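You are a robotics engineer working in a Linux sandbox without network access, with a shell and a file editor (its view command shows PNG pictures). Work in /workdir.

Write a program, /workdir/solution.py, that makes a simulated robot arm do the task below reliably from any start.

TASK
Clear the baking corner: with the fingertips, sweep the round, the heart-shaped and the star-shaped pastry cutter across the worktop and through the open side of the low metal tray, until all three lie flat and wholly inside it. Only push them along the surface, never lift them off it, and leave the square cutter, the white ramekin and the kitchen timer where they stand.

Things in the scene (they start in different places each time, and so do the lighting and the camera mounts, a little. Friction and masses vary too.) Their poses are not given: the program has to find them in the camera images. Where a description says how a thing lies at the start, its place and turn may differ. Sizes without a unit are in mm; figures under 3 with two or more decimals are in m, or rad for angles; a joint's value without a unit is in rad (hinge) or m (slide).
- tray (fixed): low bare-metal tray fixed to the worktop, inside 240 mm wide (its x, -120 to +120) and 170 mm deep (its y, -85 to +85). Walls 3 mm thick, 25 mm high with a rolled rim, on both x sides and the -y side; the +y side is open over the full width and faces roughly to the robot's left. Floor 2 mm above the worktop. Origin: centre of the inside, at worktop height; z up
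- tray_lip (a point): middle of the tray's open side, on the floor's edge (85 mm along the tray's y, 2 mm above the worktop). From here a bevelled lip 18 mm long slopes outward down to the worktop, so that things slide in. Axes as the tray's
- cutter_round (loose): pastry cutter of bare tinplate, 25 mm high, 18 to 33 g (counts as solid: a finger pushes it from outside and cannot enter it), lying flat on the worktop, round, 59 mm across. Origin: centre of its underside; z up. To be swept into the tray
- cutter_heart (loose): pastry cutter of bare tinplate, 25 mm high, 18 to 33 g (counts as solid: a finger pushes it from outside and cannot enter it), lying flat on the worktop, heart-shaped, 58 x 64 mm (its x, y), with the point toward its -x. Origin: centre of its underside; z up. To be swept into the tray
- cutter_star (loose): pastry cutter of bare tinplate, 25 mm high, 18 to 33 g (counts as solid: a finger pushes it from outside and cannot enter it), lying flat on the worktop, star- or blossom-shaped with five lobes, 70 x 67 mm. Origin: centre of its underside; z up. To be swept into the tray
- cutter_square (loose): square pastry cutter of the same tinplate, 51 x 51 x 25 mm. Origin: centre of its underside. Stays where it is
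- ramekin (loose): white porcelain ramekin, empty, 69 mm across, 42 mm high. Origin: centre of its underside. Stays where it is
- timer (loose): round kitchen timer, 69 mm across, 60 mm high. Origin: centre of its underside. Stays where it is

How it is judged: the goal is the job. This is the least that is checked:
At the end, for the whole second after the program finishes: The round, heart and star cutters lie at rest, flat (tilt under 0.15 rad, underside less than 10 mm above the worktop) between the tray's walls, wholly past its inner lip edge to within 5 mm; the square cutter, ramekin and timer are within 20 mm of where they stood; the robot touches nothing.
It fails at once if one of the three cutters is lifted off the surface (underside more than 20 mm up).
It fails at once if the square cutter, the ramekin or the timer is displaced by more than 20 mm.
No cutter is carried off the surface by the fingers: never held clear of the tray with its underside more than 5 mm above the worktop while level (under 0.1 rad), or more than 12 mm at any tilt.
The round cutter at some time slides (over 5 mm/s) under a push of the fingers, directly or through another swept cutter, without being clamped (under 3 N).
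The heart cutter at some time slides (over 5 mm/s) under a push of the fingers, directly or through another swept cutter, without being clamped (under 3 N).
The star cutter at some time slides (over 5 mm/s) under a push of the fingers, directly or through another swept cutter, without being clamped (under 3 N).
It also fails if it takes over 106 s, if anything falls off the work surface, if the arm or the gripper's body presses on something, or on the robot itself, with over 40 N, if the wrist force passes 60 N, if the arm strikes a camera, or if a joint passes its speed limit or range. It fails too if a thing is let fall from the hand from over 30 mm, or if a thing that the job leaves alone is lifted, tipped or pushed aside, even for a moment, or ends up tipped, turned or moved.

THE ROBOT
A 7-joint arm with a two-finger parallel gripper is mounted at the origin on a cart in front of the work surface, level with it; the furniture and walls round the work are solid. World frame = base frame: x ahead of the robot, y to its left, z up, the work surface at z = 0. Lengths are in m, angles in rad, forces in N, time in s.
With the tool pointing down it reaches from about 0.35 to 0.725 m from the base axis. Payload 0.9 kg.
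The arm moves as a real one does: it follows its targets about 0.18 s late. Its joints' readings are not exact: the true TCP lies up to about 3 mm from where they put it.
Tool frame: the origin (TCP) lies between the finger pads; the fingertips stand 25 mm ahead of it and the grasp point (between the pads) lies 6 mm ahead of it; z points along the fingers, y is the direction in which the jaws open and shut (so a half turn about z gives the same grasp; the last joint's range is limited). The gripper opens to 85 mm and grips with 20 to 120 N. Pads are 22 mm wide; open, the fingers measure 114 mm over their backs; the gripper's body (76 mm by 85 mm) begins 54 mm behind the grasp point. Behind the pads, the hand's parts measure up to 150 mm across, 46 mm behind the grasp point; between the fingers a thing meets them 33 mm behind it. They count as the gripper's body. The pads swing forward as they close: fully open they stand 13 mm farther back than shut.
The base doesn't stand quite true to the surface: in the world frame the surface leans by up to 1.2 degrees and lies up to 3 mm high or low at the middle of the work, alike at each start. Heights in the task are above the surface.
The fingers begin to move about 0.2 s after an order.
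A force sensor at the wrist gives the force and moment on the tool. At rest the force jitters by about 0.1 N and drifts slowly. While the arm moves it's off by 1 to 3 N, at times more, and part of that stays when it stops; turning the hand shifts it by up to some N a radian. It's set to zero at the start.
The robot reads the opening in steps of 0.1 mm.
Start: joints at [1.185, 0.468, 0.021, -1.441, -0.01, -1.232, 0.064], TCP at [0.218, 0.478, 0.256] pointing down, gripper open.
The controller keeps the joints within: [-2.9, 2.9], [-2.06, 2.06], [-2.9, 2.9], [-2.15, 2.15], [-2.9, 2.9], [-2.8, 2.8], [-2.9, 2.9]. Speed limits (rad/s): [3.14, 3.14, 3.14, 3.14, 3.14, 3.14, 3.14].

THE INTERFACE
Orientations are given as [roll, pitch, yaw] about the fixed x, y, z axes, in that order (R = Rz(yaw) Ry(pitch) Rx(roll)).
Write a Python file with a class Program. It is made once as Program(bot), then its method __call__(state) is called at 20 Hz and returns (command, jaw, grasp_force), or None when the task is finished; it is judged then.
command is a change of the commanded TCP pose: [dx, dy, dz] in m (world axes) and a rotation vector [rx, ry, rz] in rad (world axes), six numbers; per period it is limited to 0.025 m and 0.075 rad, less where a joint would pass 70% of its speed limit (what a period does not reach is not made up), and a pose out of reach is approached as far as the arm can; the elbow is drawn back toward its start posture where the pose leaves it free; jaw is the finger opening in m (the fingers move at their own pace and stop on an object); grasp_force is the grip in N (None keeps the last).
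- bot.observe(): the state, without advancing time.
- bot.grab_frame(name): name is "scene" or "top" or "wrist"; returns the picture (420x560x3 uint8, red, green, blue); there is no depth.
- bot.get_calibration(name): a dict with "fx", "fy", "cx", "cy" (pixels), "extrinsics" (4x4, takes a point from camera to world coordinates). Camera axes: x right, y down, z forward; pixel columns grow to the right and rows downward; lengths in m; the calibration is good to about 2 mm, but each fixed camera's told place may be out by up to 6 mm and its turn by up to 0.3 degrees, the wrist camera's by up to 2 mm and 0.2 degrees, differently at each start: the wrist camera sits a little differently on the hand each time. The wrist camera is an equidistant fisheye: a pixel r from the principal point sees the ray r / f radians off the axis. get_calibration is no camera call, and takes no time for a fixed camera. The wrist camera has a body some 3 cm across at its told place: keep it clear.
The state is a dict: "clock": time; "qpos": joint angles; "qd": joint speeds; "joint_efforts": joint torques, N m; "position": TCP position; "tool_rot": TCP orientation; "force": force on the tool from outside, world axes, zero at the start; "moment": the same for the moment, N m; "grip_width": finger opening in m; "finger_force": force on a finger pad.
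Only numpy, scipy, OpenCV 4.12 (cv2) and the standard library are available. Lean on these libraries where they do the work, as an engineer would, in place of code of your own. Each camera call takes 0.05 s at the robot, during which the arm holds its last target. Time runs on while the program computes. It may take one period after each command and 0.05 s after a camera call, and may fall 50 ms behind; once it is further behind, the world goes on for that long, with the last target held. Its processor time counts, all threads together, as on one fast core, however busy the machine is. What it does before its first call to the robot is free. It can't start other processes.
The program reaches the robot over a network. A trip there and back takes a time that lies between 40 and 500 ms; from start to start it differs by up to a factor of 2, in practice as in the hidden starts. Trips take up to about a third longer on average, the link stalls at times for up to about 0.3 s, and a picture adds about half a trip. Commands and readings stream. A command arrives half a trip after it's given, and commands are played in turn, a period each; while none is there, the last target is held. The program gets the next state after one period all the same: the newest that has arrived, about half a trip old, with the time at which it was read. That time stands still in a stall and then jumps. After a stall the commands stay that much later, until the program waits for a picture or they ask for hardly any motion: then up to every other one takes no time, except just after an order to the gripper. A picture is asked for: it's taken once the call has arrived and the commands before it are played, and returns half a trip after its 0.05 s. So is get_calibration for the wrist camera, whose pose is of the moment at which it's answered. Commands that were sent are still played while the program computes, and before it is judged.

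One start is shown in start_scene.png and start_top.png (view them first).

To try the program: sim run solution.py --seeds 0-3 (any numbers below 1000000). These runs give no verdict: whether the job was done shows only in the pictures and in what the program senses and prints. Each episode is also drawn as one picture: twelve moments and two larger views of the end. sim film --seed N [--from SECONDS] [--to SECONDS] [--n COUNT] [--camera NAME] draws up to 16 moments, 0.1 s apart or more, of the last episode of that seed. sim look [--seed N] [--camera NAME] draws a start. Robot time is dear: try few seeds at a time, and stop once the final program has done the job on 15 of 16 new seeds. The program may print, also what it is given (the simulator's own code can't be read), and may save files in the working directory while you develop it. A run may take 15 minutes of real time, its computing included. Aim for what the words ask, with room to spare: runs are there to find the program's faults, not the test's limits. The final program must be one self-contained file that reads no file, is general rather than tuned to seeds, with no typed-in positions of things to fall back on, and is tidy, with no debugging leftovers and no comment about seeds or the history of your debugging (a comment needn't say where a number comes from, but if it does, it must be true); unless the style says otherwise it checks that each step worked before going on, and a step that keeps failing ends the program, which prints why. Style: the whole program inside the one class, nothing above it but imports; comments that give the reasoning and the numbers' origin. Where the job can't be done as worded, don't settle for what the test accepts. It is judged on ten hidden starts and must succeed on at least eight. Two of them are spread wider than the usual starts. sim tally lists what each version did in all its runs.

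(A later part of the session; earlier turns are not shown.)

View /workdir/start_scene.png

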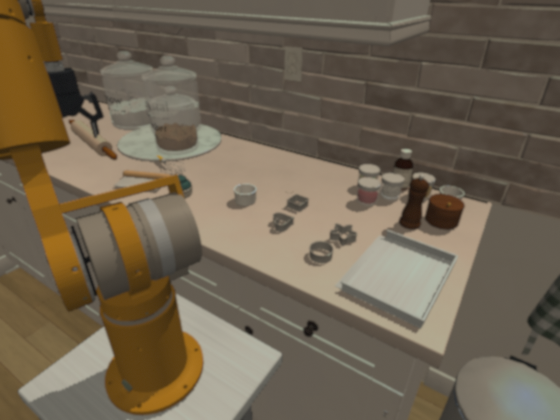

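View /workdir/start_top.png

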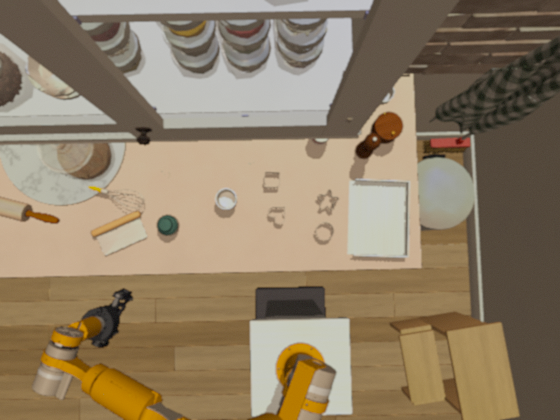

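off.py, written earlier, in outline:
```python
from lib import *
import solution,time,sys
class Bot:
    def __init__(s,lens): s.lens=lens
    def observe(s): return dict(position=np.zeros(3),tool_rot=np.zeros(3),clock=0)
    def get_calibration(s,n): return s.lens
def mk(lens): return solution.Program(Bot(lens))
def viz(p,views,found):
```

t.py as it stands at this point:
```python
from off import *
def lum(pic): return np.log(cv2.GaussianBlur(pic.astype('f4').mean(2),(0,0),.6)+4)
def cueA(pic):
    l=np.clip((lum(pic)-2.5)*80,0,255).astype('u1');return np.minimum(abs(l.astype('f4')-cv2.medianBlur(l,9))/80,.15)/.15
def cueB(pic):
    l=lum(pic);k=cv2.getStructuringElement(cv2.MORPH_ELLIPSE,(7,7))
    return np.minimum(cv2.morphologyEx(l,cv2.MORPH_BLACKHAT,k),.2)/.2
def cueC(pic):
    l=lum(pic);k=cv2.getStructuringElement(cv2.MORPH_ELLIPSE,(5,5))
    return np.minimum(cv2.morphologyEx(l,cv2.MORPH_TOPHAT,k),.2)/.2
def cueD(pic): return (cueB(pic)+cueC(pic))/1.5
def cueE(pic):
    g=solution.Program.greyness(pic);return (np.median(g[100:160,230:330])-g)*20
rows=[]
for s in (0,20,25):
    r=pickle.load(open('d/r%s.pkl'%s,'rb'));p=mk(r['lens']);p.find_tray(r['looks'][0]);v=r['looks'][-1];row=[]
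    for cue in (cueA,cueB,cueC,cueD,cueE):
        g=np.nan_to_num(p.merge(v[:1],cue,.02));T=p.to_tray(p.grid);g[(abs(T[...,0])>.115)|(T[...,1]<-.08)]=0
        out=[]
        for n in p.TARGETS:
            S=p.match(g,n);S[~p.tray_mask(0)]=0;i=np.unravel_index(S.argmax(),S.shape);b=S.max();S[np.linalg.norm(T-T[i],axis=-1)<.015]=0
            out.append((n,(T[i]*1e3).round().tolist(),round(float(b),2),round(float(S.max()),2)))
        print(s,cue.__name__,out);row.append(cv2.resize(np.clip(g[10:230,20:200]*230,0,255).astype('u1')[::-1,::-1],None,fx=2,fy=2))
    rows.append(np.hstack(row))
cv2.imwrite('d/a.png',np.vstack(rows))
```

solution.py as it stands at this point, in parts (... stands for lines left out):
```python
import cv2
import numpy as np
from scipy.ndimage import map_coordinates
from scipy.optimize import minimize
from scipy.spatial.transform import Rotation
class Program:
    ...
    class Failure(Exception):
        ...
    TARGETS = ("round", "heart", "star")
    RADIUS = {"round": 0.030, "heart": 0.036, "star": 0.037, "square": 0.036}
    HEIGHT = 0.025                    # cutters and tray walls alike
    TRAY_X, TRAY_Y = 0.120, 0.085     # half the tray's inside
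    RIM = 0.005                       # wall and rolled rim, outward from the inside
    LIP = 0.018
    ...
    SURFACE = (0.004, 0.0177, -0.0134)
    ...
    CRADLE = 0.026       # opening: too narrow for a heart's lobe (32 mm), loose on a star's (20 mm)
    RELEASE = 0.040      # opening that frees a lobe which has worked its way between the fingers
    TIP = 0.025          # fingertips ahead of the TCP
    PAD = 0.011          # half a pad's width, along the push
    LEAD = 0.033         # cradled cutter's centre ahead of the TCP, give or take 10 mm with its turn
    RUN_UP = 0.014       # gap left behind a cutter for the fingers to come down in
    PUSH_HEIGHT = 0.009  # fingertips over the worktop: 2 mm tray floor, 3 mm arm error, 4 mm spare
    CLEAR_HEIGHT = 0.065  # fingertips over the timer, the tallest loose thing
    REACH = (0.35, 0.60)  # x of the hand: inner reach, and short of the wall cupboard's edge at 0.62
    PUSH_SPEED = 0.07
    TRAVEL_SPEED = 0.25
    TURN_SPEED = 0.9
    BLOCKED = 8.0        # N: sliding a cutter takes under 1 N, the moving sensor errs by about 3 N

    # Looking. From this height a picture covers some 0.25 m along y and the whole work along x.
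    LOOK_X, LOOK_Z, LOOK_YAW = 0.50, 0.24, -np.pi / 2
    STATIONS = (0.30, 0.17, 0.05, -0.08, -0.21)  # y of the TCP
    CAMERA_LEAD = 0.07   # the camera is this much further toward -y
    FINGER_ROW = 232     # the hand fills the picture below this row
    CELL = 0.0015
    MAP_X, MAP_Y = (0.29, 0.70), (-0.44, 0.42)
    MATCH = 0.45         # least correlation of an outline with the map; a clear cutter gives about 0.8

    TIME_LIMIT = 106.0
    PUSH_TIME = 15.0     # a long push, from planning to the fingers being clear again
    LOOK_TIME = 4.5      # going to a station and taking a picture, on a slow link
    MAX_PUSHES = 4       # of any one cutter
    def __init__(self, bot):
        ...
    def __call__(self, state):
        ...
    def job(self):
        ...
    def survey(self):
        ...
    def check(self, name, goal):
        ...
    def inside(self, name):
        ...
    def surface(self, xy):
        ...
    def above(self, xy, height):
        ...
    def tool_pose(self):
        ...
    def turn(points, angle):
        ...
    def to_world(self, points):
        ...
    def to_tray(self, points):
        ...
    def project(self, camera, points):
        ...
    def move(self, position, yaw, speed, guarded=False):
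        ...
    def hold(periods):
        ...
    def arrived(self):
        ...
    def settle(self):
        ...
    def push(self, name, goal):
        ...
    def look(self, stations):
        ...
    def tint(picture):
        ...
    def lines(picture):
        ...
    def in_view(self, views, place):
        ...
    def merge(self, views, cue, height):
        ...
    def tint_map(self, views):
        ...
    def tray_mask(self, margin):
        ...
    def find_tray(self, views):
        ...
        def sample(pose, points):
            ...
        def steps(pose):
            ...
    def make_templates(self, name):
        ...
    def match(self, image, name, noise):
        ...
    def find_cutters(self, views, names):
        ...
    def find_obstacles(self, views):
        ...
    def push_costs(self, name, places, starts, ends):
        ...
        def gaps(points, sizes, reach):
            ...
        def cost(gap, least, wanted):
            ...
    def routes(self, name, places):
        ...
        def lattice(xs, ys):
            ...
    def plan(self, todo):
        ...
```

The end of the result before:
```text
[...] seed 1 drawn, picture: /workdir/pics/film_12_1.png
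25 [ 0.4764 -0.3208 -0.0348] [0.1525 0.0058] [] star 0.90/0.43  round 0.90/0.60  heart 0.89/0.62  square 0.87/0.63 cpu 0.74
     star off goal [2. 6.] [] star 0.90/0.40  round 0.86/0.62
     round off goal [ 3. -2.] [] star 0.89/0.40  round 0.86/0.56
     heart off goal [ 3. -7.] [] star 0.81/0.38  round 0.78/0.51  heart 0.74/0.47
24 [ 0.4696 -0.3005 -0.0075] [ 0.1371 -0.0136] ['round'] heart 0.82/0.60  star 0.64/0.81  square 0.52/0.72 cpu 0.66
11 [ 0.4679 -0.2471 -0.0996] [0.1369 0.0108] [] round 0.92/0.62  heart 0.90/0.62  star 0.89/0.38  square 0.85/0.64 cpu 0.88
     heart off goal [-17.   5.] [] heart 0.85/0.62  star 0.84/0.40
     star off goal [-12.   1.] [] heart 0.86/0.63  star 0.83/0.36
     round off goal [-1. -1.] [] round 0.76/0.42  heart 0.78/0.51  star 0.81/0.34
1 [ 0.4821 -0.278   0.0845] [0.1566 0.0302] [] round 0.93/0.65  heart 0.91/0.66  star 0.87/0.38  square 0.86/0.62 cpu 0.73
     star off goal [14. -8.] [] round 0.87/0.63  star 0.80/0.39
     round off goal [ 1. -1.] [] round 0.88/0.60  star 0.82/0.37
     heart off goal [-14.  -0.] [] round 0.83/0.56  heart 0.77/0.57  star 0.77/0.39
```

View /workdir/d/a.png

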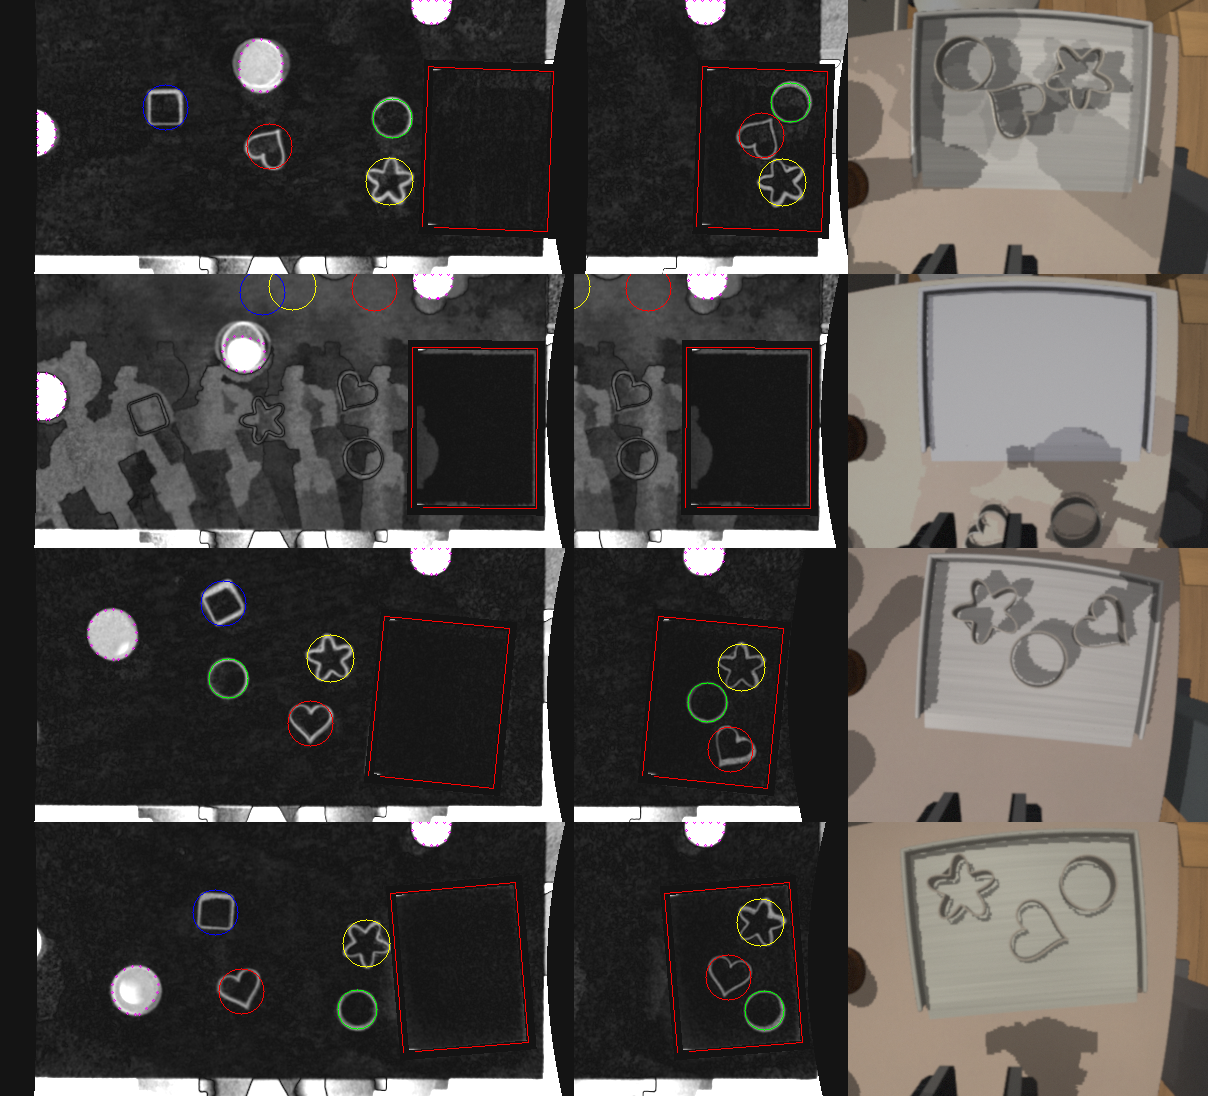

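```bash
cd /workdir; cat > t.py <<'E'
from off import *
r=pickle.load(open('d/r24.pkl','rb'));p=mk(r['lens']);V=r['looks'][0]
rows=[]
for pic,_ in V[1:]:
    t=p.tint(pic)
    rows.append(np.hstack([pic[:250,:,::-1],np.dstack([(t[:250,:,0]+.25)*800]*3),np.dstack([(t[:250,:,1]+.05)*2000]*3),np.dstack([p.lines(pic)[:250]*255]*3)]))
cv2.imwrite('d/a.png',np.clip(np.vstack(rows),0,255).astype('u1'))
print(V[2][0][100,20:540:20])
E
python3 t.py
```

View /workdir/d/a.png

```text
[[ 74  72  70]
 [ 58  57  54]
 [133 122 114]
 [144 141 129]
 [161 157 146]
 [162 158 147]
 [163 159 146]
 [165 160 147]
 [165 160 149]
 [160 153 140]
 [163 155 143]
 [153 140 129]
 [154 140 130]
 [154 140 131]
 [153 141 131]
 [153 140 130]
 [150 137 127]
 [153 140 129]
 [154 140 130]
 [149 137 125]
 [148 136 125]
 [ 38  35  38]
 [ 39  39  40]
 [ 32  30  32]
 [ 29  31  30]
 [ 63  64  66]]
```

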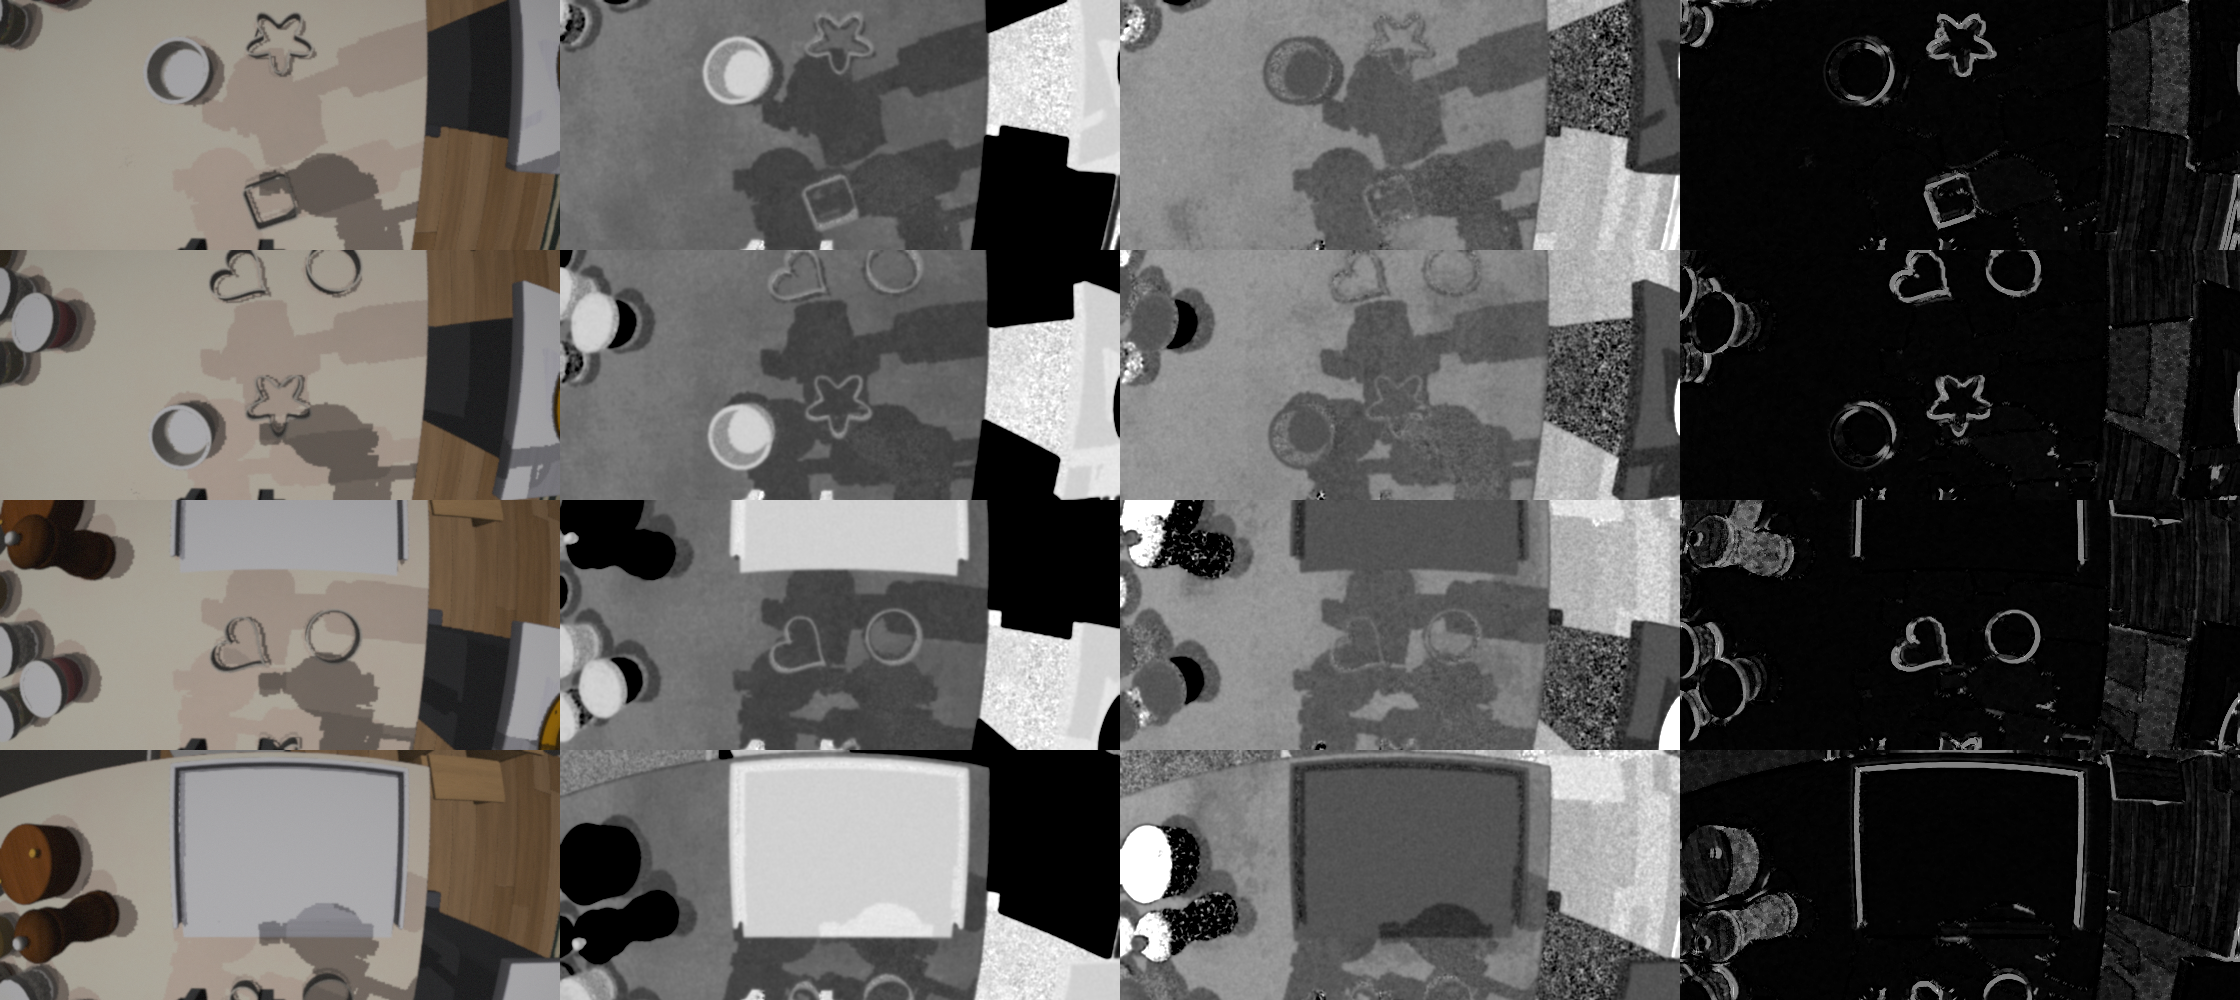

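```bash
cd /workdir; for s in $(seq 28 130); do f=$(sim look --seed $s --camera top | awk '{print $2}'); mv $f d/top_$s.png; done; python3 -c "
import cv2,numpy as np
o=[]
for s in range(4,131):
    im=cv2.imread('d/top_%d.png'%s)[...,::-1].astype(float)
    w=np.median(im[190:250,200:330].reshape(-1,3),0);t=np.median(im[205:235,385:397].reshape(-1,3),0)
    o.append((round(np.log(w/t)[0]-np.log(w/t)[2],3),round(np.log(w[0]/w[1]),3),s,w.tolist(),t.tolist()))
o.sort()
for r in o[:14]+o[-2:]:print(*r)
sel=[r[2] for r in o[:8]]+[r[2] for r in sorted(o,key=lambda r:r[1])[:8]]+[r[2] for r in sorted(o,key=lambda r:sum(r[3]))[:8]];print(sel)
t=[cv2.putText(cv2.resize(cv2.imread('d/top_%d.png'%i)[120:290,140:440],None,fx=1.6,fy=1.6,interpolation=cv2.INTER_CUBIC),str(i),(5,25),0,.8,(0,0,255),2) for i in sel]
cv2.imwrite('d/b.png',np.vstack([np.hstack(t[i:i+4]) for i in range(0,24,4)]))
"
```

View /workdir/d/b.png

```text
0.001 0.065 95 [190.0, 178.0, 171.0] [191.0, 180.0, 172.0]
0.001 0.071 12 [189.0, 176.0, 164.0] [190.0, 177.0, 165.0]
0.001 0.084 118 [174.0, 160.0, 148.0] [175.0, 161.0, 149.0]
0.002 0.089 19 [177.0, 162.0, 149.0] [179.0, 164.0, 151.0]
0.006 0.093 8 [203.0, 185.0, 163.0] [203.0, 187.0, 164.0]
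0.007 0.067 28 [184.0, 172.0, 163.0] [185.0, 173.0, 165.0]
0.007 0.078 7 [174.0, 161.0, 148.0] [174.0, 161.0, 149.0]
0.007 0.079 91 [171.0, 158.0, 147.0] [171.0, 159.0, 148.0]
0.009 0.085 84 [172.0, 158.0, 144.0] [174.0, 159.0, 147.0]
0.01 0.027 78 [188.0, 183.0, 179.0] [208.0, 204.0, 200.0]
0.012 0.083 54 [188.0, 173.0, 162.0] [188.0, 174.0, 164.0]
0.013 0.063 119 [179.0, 168.0, 158.0] [180.0, 170.0, 161.0]
0.013 0.089 45 [165.0, 151.0, 135.0] [164.0, 152.0, 136.0]
0.014 0.112 99 [188.0, 168.0, 145.0] [188.0, 169.0, 147.0]
0.215 0.094 34 [190.0, 173.0, 154.0] [199.0, 199.0, 200.0]
0.258 0.107 43 [197.0, 177.0, 156.0] [203.0, 203.0, 208.0]
[95, 12, 118, 19, 8, 28, 7, 91, 78, 24, 32, 70, 33, 57, 61, 130, 23, 110, 127, 87, 79, 45, 96, 88]
```

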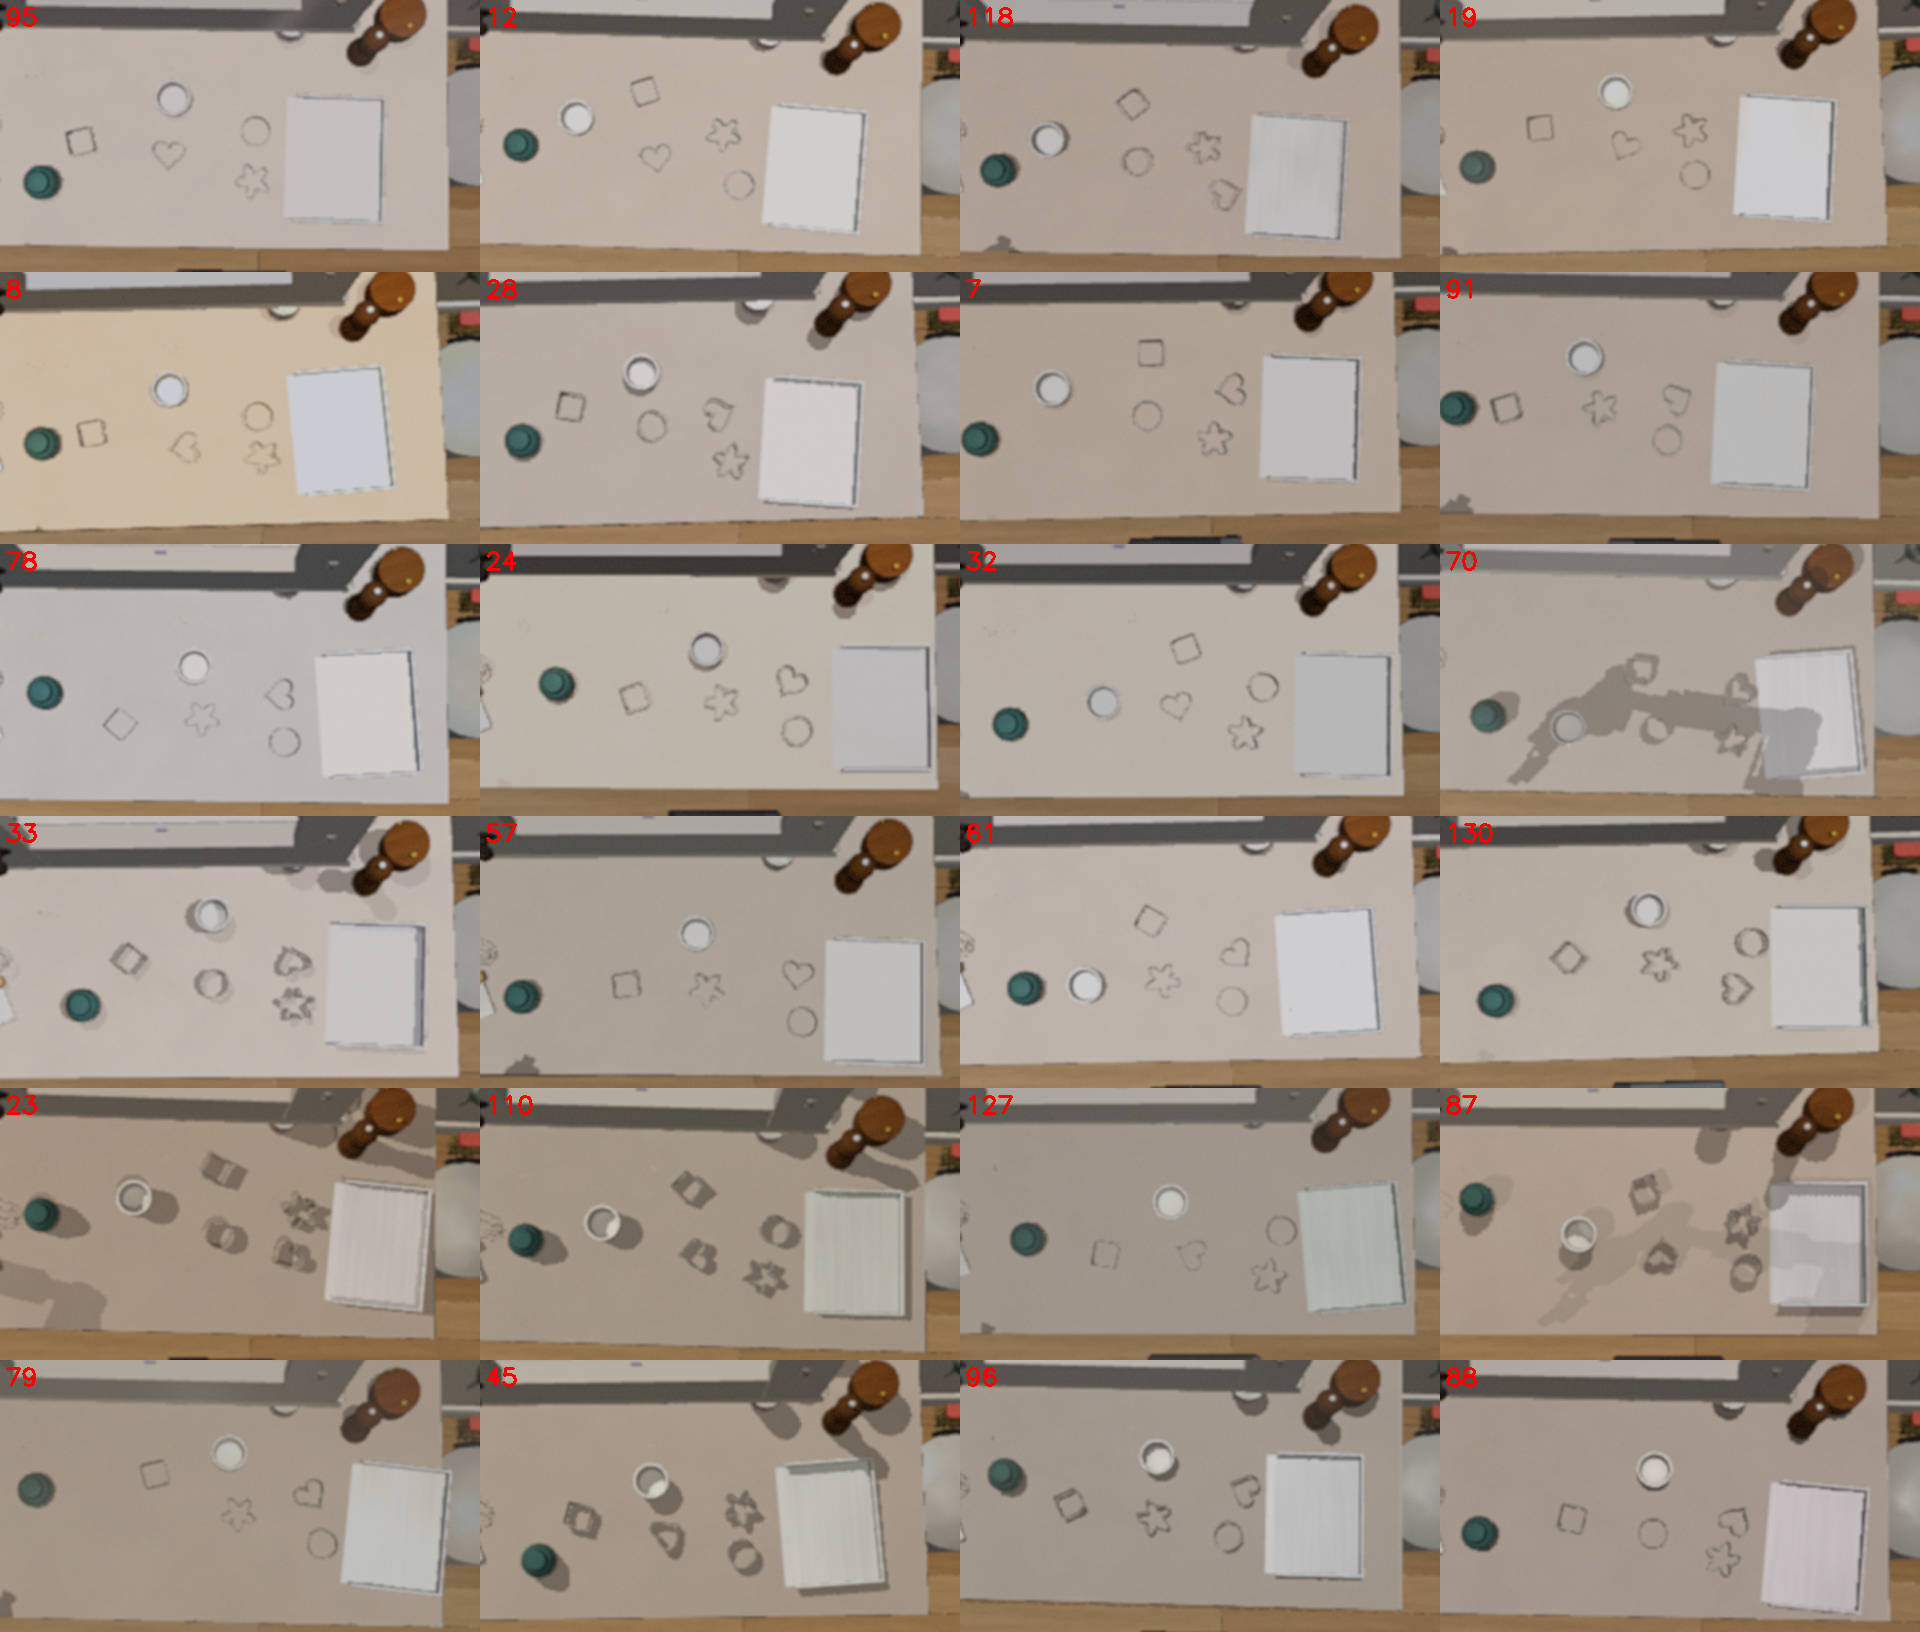

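```bash
cd /workdir; sed -i 's/STATIONS = (0.30, 0.17, 0.05, -0.08, -0.21)/STATIONS = (0.41, 0.28, 0.16, 0.04, -0.08, -0.21)/; s/(-0.44, 0.42)/(-0.44, 0.47)/' solution.py
cat solution.py devtail.py > dev.py; cat >> dev.py <<'E'
    def job(s):
        yield from s.look(s.STATIONS)
E
for s in 78 70 8; do sim run dev.py --seeds $s | head -2; mv d/last.pkl d/r$s.pkl; done
cat > t.py <<'E'
from off import *
rows=[]
for s in (78,70,8,24):
    r=pickle.load(open('d/r%d.pkl'%s,'rb'));p=mk(r['lens']);V=r['looks'][0]
    t=np.nan_to_num(p.merge(V,p.tint,.0125));l=np.nan_to_num(p.merge(V,lambda x:np.log(x.astype('f4').mean(2)+4),.0125))[...,0]
    g=t[...,0];h=cv2.morphologyEx(g,cv2.MORPH_TOPHAT,cv2.getStructuringElement(2,(11,11)))
    li=np.nan_to_num(p.merge(V,p.lines,.02))[...,0]
    rows.append(np.hstack([x[::-1,::-1] for x in((g-np.median(g))*800+100,(l-np.median(l))*300+128,h*3000,li*400)]))
cv2.imwrite('d/a.png',np.clip(np.vstack(rows),0,255).astype('u1'))
E
python3 t.py
```

View /workdir/d/a.png

```text
seed 78: ran (15.74 s)
  peaks (forces smoothed over 0.04 s; joint_speed as a share of its limit): {'wrist_N': 0.86, 'joint_speed': 0.23}
seed 70: ran (17.02 s)
  peaks (forces smoothed over 0.04 s; joint_speed as a share of its limit): {'wrist_N': 0.88, 'joint_speed': 0.23}
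seed 8: ran (15.21 s)
  peaks (forces smoothed over 0.04 s; joint_speed as a share of its limit): {'wrist_N': 0.85, 'joint_speed': 0.23}
```

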